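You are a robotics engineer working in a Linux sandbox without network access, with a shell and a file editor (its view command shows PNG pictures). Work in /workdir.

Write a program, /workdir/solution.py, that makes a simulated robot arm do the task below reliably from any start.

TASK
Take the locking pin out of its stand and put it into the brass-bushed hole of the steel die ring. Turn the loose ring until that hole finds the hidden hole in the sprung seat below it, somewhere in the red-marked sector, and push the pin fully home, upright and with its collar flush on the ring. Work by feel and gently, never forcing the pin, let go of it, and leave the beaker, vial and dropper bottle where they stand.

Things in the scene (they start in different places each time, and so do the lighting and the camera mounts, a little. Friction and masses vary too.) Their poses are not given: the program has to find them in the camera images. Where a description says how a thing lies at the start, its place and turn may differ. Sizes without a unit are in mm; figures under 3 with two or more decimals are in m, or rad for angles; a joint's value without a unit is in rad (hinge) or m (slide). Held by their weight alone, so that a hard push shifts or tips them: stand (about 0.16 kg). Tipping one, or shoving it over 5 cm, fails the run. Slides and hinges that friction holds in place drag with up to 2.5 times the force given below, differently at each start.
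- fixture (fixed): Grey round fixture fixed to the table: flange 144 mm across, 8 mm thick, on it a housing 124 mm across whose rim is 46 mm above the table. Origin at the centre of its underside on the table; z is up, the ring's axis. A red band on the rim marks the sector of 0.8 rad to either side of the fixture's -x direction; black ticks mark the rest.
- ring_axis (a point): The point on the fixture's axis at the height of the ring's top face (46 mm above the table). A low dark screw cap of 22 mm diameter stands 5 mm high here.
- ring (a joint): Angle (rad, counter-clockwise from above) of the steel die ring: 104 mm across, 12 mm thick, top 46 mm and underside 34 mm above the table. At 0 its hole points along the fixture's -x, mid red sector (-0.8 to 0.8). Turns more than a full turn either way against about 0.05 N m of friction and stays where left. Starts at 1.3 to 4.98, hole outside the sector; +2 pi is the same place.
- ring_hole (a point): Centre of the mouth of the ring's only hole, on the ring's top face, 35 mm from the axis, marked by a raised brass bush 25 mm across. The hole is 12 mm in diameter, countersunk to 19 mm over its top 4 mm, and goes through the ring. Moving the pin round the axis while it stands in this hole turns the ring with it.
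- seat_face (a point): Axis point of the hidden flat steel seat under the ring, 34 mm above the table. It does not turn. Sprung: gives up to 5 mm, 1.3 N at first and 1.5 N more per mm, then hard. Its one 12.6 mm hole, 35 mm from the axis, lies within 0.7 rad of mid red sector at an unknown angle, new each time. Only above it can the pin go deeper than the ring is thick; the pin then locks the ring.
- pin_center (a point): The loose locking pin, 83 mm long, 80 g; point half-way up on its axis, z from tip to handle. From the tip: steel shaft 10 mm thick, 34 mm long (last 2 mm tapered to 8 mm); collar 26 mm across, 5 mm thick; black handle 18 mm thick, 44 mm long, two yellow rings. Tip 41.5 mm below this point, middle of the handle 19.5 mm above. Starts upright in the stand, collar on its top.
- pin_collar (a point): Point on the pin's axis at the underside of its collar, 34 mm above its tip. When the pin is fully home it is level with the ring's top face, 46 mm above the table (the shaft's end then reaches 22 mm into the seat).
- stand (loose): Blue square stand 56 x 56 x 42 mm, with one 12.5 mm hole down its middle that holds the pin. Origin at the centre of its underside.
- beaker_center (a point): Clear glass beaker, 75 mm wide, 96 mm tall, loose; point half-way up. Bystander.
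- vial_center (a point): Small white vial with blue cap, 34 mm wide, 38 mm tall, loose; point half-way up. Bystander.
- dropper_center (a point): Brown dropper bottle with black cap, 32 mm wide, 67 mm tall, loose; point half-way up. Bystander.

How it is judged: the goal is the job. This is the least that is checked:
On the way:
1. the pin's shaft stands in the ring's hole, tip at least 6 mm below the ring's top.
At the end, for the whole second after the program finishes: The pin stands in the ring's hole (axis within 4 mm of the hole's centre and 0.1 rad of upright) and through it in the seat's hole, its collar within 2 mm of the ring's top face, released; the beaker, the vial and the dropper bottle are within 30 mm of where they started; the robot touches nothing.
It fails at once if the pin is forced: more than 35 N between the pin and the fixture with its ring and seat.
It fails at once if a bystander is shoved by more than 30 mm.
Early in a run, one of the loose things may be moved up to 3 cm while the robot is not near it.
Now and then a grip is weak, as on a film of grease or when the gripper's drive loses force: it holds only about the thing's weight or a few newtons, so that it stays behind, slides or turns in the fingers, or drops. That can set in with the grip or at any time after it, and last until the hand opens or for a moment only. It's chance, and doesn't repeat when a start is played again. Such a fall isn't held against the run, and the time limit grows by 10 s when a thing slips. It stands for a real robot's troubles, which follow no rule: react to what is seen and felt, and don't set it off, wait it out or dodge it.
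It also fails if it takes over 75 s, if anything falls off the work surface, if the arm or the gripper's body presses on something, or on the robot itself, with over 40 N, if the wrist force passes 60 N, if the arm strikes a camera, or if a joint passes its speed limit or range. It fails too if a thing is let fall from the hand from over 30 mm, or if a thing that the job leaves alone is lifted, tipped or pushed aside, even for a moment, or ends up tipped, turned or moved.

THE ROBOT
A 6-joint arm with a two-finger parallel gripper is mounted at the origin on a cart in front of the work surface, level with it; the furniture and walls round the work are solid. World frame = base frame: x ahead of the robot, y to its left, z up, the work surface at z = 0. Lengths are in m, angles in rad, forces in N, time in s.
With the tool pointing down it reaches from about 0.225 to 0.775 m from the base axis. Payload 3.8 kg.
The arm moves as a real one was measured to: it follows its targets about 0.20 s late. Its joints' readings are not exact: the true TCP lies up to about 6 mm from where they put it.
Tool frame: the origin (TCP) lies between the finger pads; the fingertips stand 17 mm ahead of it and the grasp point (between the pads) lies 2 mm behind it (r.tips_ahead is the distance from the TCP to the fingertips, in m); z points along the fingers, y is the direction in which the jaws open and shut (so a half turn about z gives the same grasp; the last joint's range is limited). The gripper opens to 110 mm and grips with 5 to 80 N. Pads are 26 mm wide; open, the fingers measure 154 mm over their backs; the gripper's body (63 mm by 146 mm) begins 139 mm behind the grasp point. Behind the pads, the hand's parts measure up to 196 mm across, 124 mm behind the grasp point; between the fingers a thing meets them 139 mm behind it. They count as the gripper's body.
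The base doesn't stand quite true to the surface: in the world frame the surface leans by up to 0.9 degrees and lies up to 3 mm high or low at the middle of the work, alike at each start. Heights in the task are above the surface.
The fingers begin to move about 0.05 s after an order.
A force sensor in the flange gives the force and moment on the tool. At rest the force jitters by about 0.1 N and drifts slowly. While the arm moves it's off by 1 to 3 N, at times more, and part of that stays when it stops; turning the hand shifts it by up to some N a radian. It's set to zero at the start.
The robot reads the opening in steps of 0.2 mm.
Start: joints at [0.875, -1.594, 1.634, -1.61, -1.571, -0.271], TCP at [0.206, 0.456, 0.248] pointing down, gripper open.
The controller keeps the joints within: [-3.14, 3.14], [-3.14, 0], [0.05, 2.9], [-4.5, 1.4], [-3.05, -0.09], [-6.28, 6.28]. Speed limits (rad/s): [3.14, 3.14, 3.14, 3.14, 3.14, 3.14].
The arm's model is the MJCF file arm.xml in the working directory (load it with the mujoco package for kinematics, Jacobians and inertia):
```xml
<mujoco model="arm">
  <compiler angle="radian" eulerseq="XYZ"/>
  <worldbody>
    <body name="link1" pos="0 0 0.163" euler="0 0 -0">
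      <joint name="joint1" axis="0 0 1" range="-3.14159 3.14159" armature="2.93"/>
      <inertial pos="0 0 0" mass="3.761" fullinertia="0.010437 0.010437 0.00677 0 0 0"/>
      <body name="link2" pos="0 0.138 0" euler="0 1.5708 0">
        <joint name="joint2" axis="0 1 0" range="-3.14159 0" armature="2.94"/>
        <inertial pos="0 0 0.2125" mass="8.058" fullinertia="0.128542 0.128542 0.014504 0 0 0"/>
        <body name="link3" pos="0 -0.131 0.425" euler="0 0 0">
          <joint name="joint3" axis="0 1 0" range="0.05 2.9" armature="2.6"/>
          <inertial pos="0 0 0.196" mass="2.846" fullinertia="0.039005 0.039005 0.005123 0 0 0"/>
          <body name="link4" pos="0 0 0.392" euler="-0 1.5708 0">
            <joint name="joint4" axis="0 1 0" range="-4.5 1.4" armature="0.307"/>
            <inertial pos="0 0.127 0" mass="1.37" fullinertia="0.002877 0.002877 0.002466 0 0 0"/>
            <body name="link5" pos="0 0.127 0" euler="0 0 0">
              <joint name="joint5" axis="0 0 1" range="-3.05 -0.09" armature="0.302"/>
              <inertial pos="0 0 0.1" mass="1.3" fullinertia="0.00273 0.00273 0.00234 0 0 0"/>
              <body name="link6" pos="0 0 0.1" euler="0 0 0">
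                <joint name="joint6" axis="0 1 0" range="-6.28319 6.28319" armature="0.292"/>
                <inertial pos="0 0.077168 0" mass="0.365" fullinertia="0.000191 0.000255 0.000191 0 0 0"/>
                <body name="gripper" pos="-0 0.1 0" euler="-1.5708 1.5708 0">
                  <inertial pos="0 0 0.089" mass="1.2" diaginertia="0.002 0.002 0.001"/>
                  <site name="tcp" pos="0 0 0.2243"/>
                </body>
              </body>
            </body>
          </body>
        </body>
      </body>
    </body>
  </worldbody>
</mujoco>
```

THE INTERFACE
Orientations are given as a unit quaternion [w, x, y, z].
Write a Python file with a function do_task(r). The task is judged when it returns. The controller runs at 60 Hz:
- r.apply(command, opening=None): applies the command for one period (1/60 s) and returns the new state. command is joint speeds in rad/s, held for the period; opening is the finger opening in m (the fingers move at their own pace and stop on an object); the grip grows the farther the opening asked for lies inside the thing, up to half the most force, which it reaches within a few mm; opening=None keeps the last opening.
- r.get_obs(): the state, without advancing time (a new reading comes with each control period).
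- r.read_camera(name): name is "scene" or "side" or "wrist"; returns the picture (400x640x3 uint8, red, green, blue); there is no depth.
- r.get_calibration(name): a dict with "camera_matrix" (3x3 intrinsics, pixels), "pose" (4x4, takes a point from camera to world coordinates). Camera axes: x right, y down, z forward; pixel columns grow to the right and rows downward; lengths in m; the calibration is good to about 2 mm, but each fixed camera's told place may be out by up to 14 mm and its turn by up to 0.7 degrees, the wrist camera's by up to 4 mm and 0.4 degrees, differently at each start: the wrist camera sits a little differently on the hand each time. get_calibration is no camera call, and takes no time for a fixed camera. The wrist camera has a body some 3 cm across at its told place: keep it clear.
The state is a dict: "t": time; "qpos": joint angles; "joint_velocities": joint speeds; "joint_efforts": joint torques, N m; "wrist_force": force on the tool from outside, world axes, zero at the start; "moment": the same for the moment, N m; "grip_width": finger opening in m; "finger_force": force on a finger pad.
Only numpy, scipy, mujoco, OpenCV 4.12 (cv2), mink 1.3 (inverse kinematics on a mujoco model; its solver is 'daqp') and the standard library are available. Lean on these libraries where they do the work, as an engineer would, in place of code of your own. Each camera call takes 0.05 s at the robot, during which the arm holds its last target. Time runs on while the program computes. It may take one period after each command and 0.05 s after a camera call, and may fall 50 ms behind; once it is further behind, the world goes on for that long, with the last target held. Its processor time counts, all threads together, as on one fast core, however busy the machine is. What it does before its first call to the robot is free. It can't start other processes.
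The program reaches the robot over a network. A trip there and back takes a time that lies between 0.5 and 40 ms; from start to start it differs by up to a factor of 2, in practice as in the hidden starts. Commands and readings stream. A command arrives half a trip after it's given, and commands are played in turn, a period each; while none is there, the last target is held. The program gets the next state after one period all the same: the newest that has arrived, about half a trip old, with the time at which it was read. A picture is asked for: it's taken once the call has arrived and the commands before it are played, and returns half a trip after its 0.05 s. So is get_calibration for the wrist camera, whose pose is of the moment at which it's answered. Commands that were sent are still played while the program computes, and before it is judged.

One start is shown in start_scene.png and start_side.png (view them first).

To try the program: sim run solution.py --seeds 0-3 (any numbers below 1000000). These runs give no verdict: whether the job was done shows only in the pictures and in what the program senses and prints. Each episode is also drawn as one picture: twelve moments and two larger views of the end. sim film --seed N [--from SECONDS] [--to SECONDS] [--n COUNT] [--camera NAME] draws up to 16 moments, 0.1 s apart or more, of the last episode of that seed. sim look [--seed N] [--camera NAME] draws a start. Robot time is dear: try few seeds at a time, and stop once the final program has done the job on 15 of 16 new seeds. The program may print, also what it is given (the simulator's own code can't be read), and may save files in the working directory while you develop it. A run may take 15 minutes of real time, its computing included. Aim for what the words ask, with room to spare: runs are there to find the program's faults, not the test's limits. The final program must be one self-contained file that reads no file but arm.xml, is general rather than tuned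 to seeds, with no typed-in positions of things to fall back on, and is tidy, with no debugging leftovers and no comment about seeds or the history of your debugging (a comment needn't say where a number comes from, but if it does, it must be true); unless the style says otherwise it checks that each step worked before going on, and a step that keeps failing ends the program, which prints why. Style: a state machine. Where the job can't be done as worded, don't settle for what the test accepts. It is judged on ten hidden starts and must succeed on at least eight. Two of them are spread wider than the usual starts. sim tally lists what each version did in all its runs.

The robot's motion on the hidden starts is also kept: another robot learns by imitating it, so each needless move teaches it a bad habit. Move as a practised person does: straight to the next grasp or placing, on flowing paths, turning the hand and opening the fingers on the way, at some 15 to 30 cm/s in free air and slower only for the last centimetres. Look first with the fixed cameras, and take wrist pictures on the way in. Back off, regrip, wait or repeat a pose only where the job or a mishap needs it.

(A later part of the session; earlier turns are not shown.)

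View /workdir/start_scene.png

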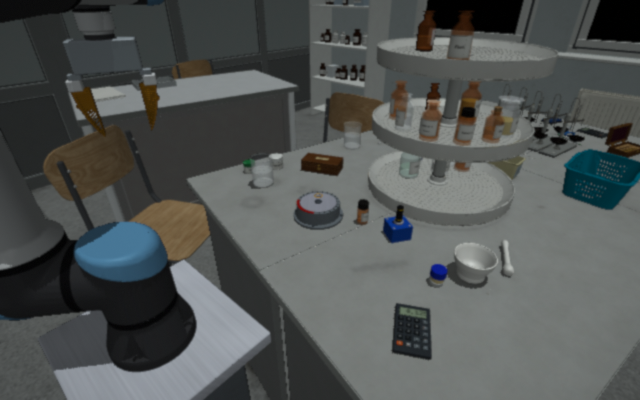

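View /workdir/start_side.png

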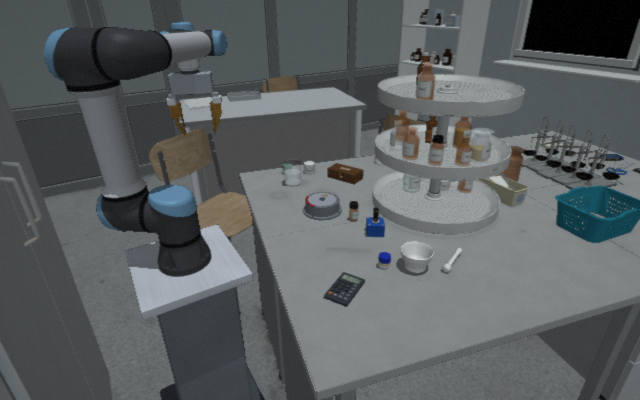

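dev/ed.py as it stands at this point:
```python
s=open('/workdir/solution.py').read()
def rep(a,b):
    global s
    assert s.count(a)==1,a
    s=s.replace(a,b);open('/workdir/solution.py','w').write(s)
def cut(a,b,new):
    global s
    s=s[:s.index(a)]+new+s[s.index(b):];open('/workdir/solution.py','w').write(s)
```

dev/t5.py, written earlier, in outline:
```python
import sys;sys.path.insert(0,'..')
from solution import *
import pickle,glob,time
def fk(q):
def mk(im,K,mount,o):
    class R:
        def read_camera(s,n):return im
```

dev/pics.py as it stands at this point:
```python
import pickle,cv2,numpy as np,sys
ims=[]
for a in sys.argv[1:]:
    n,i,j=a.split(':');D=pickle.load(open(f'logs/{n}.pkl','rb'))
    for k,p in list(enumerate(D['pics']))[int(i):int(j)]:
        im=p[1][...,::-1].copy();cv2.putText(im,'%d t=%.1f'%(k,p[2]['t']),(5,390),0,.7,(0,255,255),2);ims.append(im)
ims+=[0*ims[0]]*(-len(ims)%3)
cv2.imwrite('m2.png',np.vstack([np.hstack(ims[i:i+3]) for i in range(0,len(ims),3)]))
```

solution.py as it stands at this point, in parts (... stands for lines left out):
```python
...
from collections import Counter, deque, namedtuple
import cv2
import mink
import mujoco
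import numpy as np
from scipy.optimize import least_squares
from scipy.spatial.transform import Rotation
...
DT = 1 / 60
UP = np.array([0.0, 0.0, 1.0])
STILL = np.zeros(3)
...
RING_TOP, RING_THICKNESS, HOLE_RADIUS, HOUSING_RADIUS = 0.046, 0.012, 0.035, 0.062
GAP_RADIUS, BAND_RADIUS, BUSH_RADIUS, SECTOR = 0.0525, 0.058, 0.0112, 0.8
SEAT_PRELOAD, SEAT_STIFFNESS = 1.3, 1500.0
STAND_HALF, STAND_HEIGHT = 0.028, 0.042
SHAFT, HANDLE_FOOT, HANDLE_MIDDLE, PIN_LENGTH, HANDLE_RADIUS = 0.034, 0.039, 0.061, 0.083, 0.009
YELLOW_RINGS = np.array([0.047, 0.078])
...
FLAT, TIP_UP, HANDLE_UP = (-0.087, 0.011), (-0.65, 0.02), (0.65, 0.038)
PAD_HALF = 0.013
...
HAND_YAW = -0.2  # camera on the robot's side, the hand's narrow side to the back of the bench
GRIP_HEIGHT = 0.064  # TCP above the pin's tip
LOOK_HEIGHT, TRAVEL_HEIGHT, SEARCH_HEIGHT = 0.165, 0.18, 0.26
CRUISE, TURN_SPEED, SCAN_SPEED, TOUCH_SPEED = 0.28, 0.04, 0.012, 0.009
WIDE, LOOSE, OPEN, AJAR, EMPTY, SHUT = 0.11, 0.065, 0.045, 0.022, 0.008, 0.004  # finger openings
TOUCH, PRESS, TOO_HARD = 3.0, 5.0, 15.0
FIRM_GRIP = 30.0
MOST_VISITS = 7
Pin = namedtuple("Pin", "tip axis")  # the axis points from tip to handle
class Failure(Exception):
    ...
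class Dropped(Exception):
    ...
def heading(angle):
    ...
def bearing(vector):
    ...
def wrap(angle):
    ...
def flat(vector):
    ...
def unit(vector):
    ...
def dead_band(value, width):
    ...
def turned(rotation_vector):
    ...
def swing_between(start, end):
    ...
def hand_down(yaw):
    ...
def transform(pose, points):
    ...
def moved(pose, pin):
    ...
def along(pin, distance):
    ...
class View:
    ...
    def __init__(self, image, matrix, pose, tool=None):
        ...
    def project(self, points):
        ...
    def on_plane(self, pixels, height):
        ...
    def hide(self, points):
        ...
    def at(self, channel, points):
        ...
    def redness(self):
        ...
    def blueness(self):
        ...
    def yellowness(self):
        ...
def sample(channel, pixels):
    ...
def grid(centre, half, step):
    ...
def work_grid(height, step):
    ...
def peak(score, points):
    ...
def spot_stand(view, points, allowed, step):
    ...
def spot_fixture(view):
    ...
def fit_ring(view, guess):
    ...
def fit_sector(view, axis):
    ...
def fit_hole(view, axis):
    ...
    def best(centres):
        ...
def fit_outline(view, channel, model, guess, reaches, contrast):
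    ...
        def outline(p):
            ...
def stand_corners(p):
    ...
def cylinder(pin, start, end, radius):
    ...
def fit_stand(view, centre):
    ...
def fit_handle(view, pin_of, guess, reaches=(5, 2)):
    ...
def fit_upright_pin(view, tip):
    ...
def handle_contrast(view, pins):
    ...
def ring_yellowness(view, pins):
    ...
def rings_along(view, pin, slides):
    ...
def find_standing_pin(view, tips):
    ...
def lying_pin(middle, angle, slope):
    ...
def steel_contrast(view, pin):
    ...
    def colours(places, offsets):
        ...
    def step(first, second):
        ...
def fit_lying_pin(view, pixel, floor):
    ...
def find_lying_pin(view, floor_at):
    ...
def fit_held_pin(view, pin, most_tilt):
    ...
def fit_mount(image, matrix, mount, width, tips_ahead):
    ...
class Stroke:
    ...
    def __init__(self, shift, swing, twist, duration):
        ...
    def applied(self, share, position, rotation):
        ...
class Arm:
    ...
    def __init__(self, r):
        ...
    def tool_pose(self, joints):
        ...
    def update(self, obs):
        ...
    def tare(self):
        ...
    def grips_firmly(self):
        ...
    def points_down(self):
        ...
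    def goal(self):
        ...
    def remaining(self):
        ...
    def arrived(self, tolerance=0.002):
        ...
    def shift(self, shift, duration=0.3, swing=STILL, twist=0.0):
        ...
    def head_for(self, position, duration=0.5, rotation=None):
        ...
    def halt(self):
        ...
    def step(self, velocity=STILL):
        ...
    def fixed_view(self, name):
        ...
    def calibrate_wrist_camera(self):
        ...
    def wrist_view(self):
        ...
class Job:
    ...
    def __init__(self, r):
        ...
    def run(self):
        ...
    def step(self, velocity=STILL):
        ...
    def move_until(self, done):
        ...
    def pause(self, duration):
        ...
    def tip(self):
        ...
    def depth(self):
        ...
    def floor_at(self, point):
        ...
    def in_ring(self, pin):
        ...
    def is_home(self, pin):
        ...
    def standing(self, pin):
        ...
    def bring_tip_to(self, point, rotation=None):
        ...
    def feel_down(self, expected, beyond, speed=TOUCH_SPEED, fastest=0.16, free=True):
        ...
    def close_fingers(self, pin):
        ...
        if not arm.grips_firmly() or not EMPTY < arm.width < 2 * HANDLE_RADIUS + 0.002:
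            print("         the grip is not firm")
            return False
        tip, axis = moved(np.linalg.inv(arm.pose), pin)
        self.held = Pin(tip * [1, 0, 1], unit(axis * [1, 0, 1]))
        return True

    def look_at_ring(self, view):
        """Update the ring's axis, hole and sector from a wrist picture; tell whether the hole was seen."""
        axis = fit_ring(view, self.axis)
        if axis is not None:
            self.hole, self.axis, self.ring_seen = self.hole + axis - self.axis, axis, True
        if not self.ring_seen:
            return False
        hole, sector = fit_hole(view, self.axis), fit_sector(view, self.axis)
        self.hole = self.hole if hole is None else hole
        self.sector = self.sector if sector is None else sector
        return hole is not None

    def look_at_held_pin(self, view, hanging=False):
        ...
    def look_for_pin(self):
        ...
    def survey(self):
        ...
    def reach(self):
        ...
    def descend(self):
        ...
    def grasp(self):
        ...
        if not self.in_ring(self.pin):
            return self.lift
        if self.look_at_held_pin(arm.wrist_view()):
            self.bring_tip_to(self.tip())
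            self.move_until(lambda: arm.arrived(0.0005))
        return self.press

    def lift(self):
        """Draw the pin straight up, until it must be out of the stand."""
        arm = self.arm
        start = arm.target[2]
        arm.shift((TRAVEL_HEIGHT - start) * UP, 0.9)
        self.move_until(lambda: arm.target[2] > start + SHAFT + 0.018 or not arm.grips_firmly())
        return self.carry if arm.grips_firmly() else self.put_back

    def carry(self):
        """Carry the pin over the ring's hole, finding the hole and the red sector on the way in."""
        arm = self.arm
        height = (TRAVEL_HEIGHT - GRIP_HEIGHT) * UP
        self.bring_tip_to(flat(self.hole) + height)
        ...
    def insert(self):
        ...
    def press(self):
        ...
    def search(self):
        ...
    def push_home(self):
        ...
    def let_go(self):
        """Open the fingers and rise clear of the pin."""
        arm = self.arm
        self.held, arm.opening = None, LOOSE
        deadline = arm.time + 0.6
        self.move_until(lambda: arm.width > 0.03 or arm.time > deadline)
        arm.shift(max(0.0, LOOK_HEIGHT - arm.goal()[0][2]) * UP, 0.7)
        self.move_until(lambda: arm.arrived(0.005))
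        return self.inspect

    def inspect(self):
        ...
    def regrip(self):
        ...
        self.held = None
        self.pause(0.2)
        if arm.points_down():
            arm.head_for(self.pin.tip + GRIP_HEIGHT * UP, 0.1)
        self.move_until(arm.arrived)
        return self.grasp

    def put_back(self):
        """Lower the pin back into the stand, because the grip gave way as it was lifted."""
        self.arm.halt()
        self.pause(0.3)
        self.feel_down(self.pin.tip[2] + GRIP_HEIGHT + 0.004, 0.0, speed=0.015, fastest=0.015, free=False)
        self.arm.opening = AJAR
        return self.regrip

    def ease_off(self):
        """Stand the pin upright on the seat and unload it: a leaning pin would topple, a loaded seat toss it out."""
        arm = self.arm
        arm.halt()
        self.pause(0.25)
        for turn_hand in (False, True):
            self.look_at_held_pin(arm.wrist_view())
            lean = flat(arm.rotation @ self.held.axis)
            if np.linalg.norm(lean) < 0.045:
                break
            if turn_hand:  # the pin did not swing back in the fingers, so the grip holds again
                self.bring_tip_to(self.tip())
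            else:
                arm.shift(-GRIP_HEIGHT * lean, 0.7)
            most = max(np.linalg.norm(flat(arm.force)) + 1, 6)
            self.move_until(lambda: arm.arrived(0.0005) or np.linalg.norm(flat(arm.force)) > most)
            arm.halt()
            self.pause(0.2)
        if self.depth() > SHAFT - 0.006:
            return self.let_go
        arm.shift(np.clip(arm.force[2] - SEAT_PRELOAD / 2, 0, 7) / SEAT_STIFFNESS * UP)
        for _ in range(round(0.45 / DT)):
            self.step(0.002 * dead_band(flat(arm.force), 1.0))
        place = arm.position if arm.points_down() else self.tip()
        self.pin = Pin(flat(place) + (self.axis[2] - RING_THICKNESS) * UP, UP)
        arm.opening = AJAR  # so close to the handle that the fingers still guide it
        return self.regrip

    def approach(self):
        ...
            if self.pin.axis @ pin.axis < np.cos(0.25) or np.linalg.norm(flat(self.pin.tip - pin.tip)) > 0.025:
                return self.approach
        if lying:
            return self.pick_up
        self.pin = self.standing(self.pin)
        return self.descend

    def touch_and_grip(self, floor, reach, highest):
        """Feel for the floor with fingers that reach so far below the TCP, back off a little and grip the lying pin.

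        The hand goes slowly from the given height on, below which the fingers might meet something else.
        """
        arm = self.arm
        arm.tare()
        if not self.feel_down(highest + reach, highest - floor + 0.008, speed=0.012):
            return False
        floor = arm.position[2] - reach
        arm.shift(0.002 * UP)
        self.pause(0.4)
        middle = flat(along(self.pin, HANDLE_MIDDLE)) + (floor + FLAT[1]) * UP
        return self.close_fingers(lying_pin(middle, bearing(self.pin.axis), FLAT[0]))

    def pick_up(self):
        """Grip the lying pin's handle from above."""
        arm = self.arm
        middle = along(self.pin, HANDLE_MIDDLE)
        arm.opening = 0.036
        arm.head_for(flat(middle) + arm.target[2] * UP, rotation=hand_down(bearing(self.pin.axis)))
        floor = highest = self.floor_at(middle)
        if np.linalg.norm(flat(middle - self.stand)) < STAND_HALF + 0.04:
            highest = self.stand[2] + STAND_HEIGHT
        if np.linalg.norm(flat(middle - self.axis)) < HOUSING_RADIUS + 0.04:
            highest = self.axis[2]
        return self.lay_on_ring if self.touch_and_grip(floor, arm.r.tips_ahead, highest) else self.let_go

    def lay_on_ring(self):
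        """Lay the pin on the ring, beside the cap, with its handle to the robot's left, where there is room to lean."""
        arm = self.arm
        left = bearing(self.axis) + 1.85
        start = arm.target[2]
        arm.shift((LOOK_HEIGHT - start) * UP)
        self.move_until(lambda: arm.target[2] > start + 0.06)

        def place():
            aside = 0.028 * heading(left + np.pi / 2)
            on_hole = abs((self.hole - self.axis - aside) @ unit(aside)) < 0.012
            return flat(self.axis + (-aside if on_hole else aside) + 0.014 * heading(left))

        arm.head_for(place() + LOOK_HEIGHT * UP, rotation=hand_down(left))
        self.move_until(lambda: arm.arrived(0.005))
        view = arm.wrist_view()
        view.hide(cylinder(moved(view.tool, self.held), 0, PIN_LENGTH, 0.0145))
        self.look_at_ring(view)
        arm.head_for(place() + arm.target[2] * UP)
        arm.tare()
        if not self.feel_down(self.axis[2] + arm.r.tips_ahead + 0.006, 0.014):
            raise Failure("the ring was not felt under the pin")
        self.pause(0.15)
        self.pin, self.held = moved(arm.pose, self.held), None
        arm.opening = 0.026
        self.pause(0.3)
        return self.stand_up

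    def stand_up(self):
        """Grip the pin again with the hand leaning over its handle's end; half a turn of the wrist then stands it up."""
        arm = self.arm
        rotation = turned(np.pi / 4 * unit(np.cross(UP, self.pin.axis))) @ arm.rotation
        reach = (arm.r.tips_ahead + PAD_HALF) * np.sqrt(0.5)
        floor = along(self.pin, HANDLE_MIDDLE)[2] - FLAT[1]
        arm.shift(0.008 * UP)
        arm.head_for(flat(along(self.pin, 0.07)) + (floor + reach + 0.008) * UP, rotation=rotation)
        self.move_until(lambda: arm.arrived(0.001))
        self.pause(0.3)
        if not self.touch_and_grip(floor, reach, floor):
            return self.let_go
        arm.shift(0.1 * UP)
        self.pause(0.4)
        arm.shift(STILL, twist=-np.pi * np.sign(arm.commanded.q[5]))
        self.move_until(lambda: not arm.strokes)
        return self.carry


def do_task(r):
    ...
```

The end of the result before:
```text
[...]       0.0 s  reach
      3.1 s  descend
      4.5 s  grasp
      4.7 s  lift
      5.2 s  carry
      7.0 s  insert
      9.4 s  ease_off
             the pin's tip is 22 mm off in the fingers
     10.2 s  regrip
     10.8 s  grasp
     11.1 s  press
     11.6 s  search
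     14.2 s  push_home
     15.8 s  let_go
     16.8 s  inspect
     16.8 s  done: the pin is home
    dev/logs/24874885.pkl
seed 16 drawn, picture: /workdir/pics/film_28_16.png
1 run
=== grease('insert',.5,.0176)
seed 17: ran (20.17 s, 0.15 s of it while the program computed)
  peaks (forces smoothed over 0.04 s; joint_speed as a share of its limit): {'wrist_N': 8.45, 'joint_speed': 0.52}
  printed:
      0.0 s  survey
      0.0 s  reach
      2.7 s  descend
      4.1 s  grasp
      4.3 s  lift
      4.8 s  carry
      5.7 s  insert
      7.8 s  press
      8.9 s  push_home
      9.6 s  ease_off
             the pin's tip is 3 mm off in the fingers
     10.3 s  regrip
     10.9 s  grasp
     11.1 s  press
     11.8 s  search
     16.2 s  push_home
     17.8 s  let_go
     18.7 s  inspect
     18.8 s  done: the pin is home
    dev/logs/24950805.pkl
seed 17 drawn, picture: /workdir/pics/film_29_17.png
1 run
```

```bash
cd /workdir/dev; python - <<'E'
from ed import *
cut('    def lift(self)','    def carry','''    def lift(self):
        """Draw the pin straight up, until it must be out of the stand."""
        if self.lifted(TRAVEL_HEIGHT, SHAFT + 0.018):
            return self.carry
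        self.arm.opening = AJAR
        return self.regrip

''')
cut('    def put_back','    def ease_off','')
a=__import__('ed').s
i,j=a.index('    def touch_and_grip'),a.index('    def pick_up')
cut('    def touch_and_grip','    def pick_up','')
rep('''    def look_at_ring(self''','''    def lifted(self, height, clearance):
        """Start lifting the held pin to the given TCP height, and return True once it has risen by the clearance.

        If the grip gives way before that, set the pin down again and return False.
        """
        arm = self.arm
        start = arm.target[2]
        arm.shift((height - start) * UP, 0.9)
        self.move_until(lambda: arm.target[2] > start + clearance or not arm.grips_firmly())
        if arm.grips_firmly():
            return True
        print("         the grip gave way")
        arm.halt()
        self.pause(0.3)
        self.feel_down(start + 0.004, 0.0, speed=0.012, fastest=0.012, free=False)
        return False

    def take_lying_pin(self, floor, reach, highest):
        """Feel for the floor with fingers that reach so far below the TCP, grip the lying pin and start to lift it.

        The hand goes slowly from the given height on, below which the fingers might meet something else.
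        Tells whether the pin came up.
        """
        arm = self.arm
        arm.tare()
        if not self.feel_down(highest + reach, highest - floor + 0.008, speed=0.012):
            return False
        middle = flat(along(self.pin, HANDLE_MIDDLE)) + (arm.position[2] - reach + FLAT[1]) * UP
        place = arm.position + 0.002 * UP
        for _ in range(3):
            arm.head_for(place, 0.3)
            self.pause(0.5)
            if self.close_fingers(lying_pin(middle, bearing(self.pin.axis), FLAT[0])) and self.lifted(LOOK_HEIGHT, 0.06):
                return True
            if arm.width < EMPTY:
                break
            self.held, arm.opening = None, AJAR + 0.004
        return False

    def look_at_ring(self''')
rep("if self.touch_and_grip(floor, arm.r.tips_ahead, highest)","if self.take_lying_pin(floor, arm.r.tips_ahead, highest)")
rep("self.touch_and_grip(floor, reach, floor)","self.take_lying_pin(floor, reach, floor)")
rep('''        start = arm.target[2]
        arm.shift((LOOK_HEIGHT - start) * UP)
        self.move_until(lambda: arm.target[2] > start + 0.06)
''','')
rep('''        arm.shift(0.1 * UP)
        self.pause(0.4)
''','')
rep("arm.opening = 0.026\n","arm.opening = AJAR + 0.004\n")
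rep("self.held, arm.opening = None, LOOSE\n","self.held, arm.opening = None, OPEN if arm.target[2] < LOOK_HEIGHT - 0.02 else WIDE\n")
rep('"""Grip the lying pin\'s handle from above."""','"""Take the lying pin by its handle, from above."""')
E
cat > sp.py <<'E'
from t5 import *
rows=[]
for n in sys.argv[1:]:
    L=pickle.load(open(f'logs/{n}.pkl','rb'))['log'];t=np.array([l[0]['t'] for l in L]);P=np.array([fk(l[0]['qpos'])[:3,3] for l in L])
    V=(P[4:]-P[:-4])/(t[4:]-t[:-4])[:,None];t=t[2:-2];im=np.full((300,1800,3),255,'u1')
    for y in range(0,40,10):cv2.line(im,(0,290-y*8),(1800,290-y*8),(210,)*3)
    for s in range(18):cv2.line(im,(s*100,0),(s*100,300),(210,)*3)
    for y,c in((np.linalg.norm(V[:,:2],axis=1),(0,0,255)),(abs(V[:,2]),(255,0,0)),(np.linalg.norm(V,axis=1),(0,0,0))):cv2.polylines(im,[np.c_[t*100,290-y*800].astype('i4')],0,c,1,cv2.LINE_AA)
    rows.append(im)
cv2.imwrite('m.png',np.vstack(rows))
E
python sp.py 21680527 24950805 24784295; cd ..; for s in $(seq 100 135); do sim look --seed $s --camera scene; done | awk '{print $2}' > dev/looks.txt; cd dev; cat > t11.py <<'E'
from t5 import *
d=pickle.load(open(glob.glob('p0_*')[0],'rb'));K,T=d['scene'][1]['camera_matrix'],d['scene'][1]['pose'];ims=[]
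for f in open('looks.txt').read().split():
    im=cv2.imread(f);v=View(im[...,::-1],K,T);r=spot_fixture(v);s=spot_stand(v,*work_grid(.021,.004),.004)
    if r is None or s is None:print(f,r,s);continue
    im=cv2.resize(im,None,fx=1.5,fy=1.5)
    for p,c in((r[0],(0,255,0)),(r[1],(255,0,255)),(s,(0,255,255))):cv2.circle(im,tuple((v.project(p)*1.5).astype(int)),2,c,-1)
    ims.append(im[220:480,340:680]);print(r[0][:2],s[:2],end=';')
cv2.imwrite('m2.png',np.vstack([np.hstack(ims[i:i+6]) for i in range(0,len(ims)-5,6)]))
E
python t11.py
```

View /workdir/dev/m.png

View /workdir/dev/m2.png

```text
[ 0.593 -0.015] [ 0.524 -0.256];[0.539 0.168] [ 0.424 -0.188];[0.491 0.12 ] [ 0.492 -0.092];[0.473 0.069] [ 0.46  -0.228];[0.512 0.153] [ 0.408 -0.192];[0.53  0.189] [ 0.52 -0.16];[0.494 0.126] [ 0.572 -0.14 ];[0.434 0.126] [ 0.576 -0.156];[0.455 0.039] [ 0.536 -0.192];[0.431 0.087] [ 0.352 -0.216];[0.557 0.141] [ 0.392 -0.22 ];[ 0.527 -0.09 ] [ 0.4   -0.288];[0.533 0.066] [ 0.492 -0.236];[0.512 0.114] [ 0.468 -0.288];[ 0.527 -0.096] [ 0.516 -0.244];[0.548 0.018] [ 0.4   -0.232];[0.605 0.183] [ 0.496 -0.144];[0.401 0.105] [ 0.368 -0.128];[0.455 0.195] [ 0.496 -0.188];[0.407 0.159] [ 0.376 -0.252];[ 0.44  -0.075] [ 0.404 -0.276];[ 0.461 -0.033] [ 0.404 -0.236];[ 0.47  -0.027] [ 0.468 -0.296];[0.437 0.054] [ 0.552 -0.152];[0.476 0.192] [ 0.564 -0.116];[0.623 0.09 ] [ 0.576 -0.096];[0.473 0.243] [ 0.54  -0.196];[ 0.503 -0.063] [ 0.376 -0.176];[ 0.509 -0.018] [ 0.54  -0.288];[0.572 0.168] [ 0.464 -0.256];[0.452 0.012] [ 0.468 -0.3  ];[ 0.539 -0.057] [ 0.376 -0.184];[0.494 0.159] [ 0.44 -0.2 ];[0.491 0.054] [ 0.46  -0.208];[0.485 0.162] [ 0.548 -0.268];[0.434 0.036] [ 0.508 -0.156];
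```

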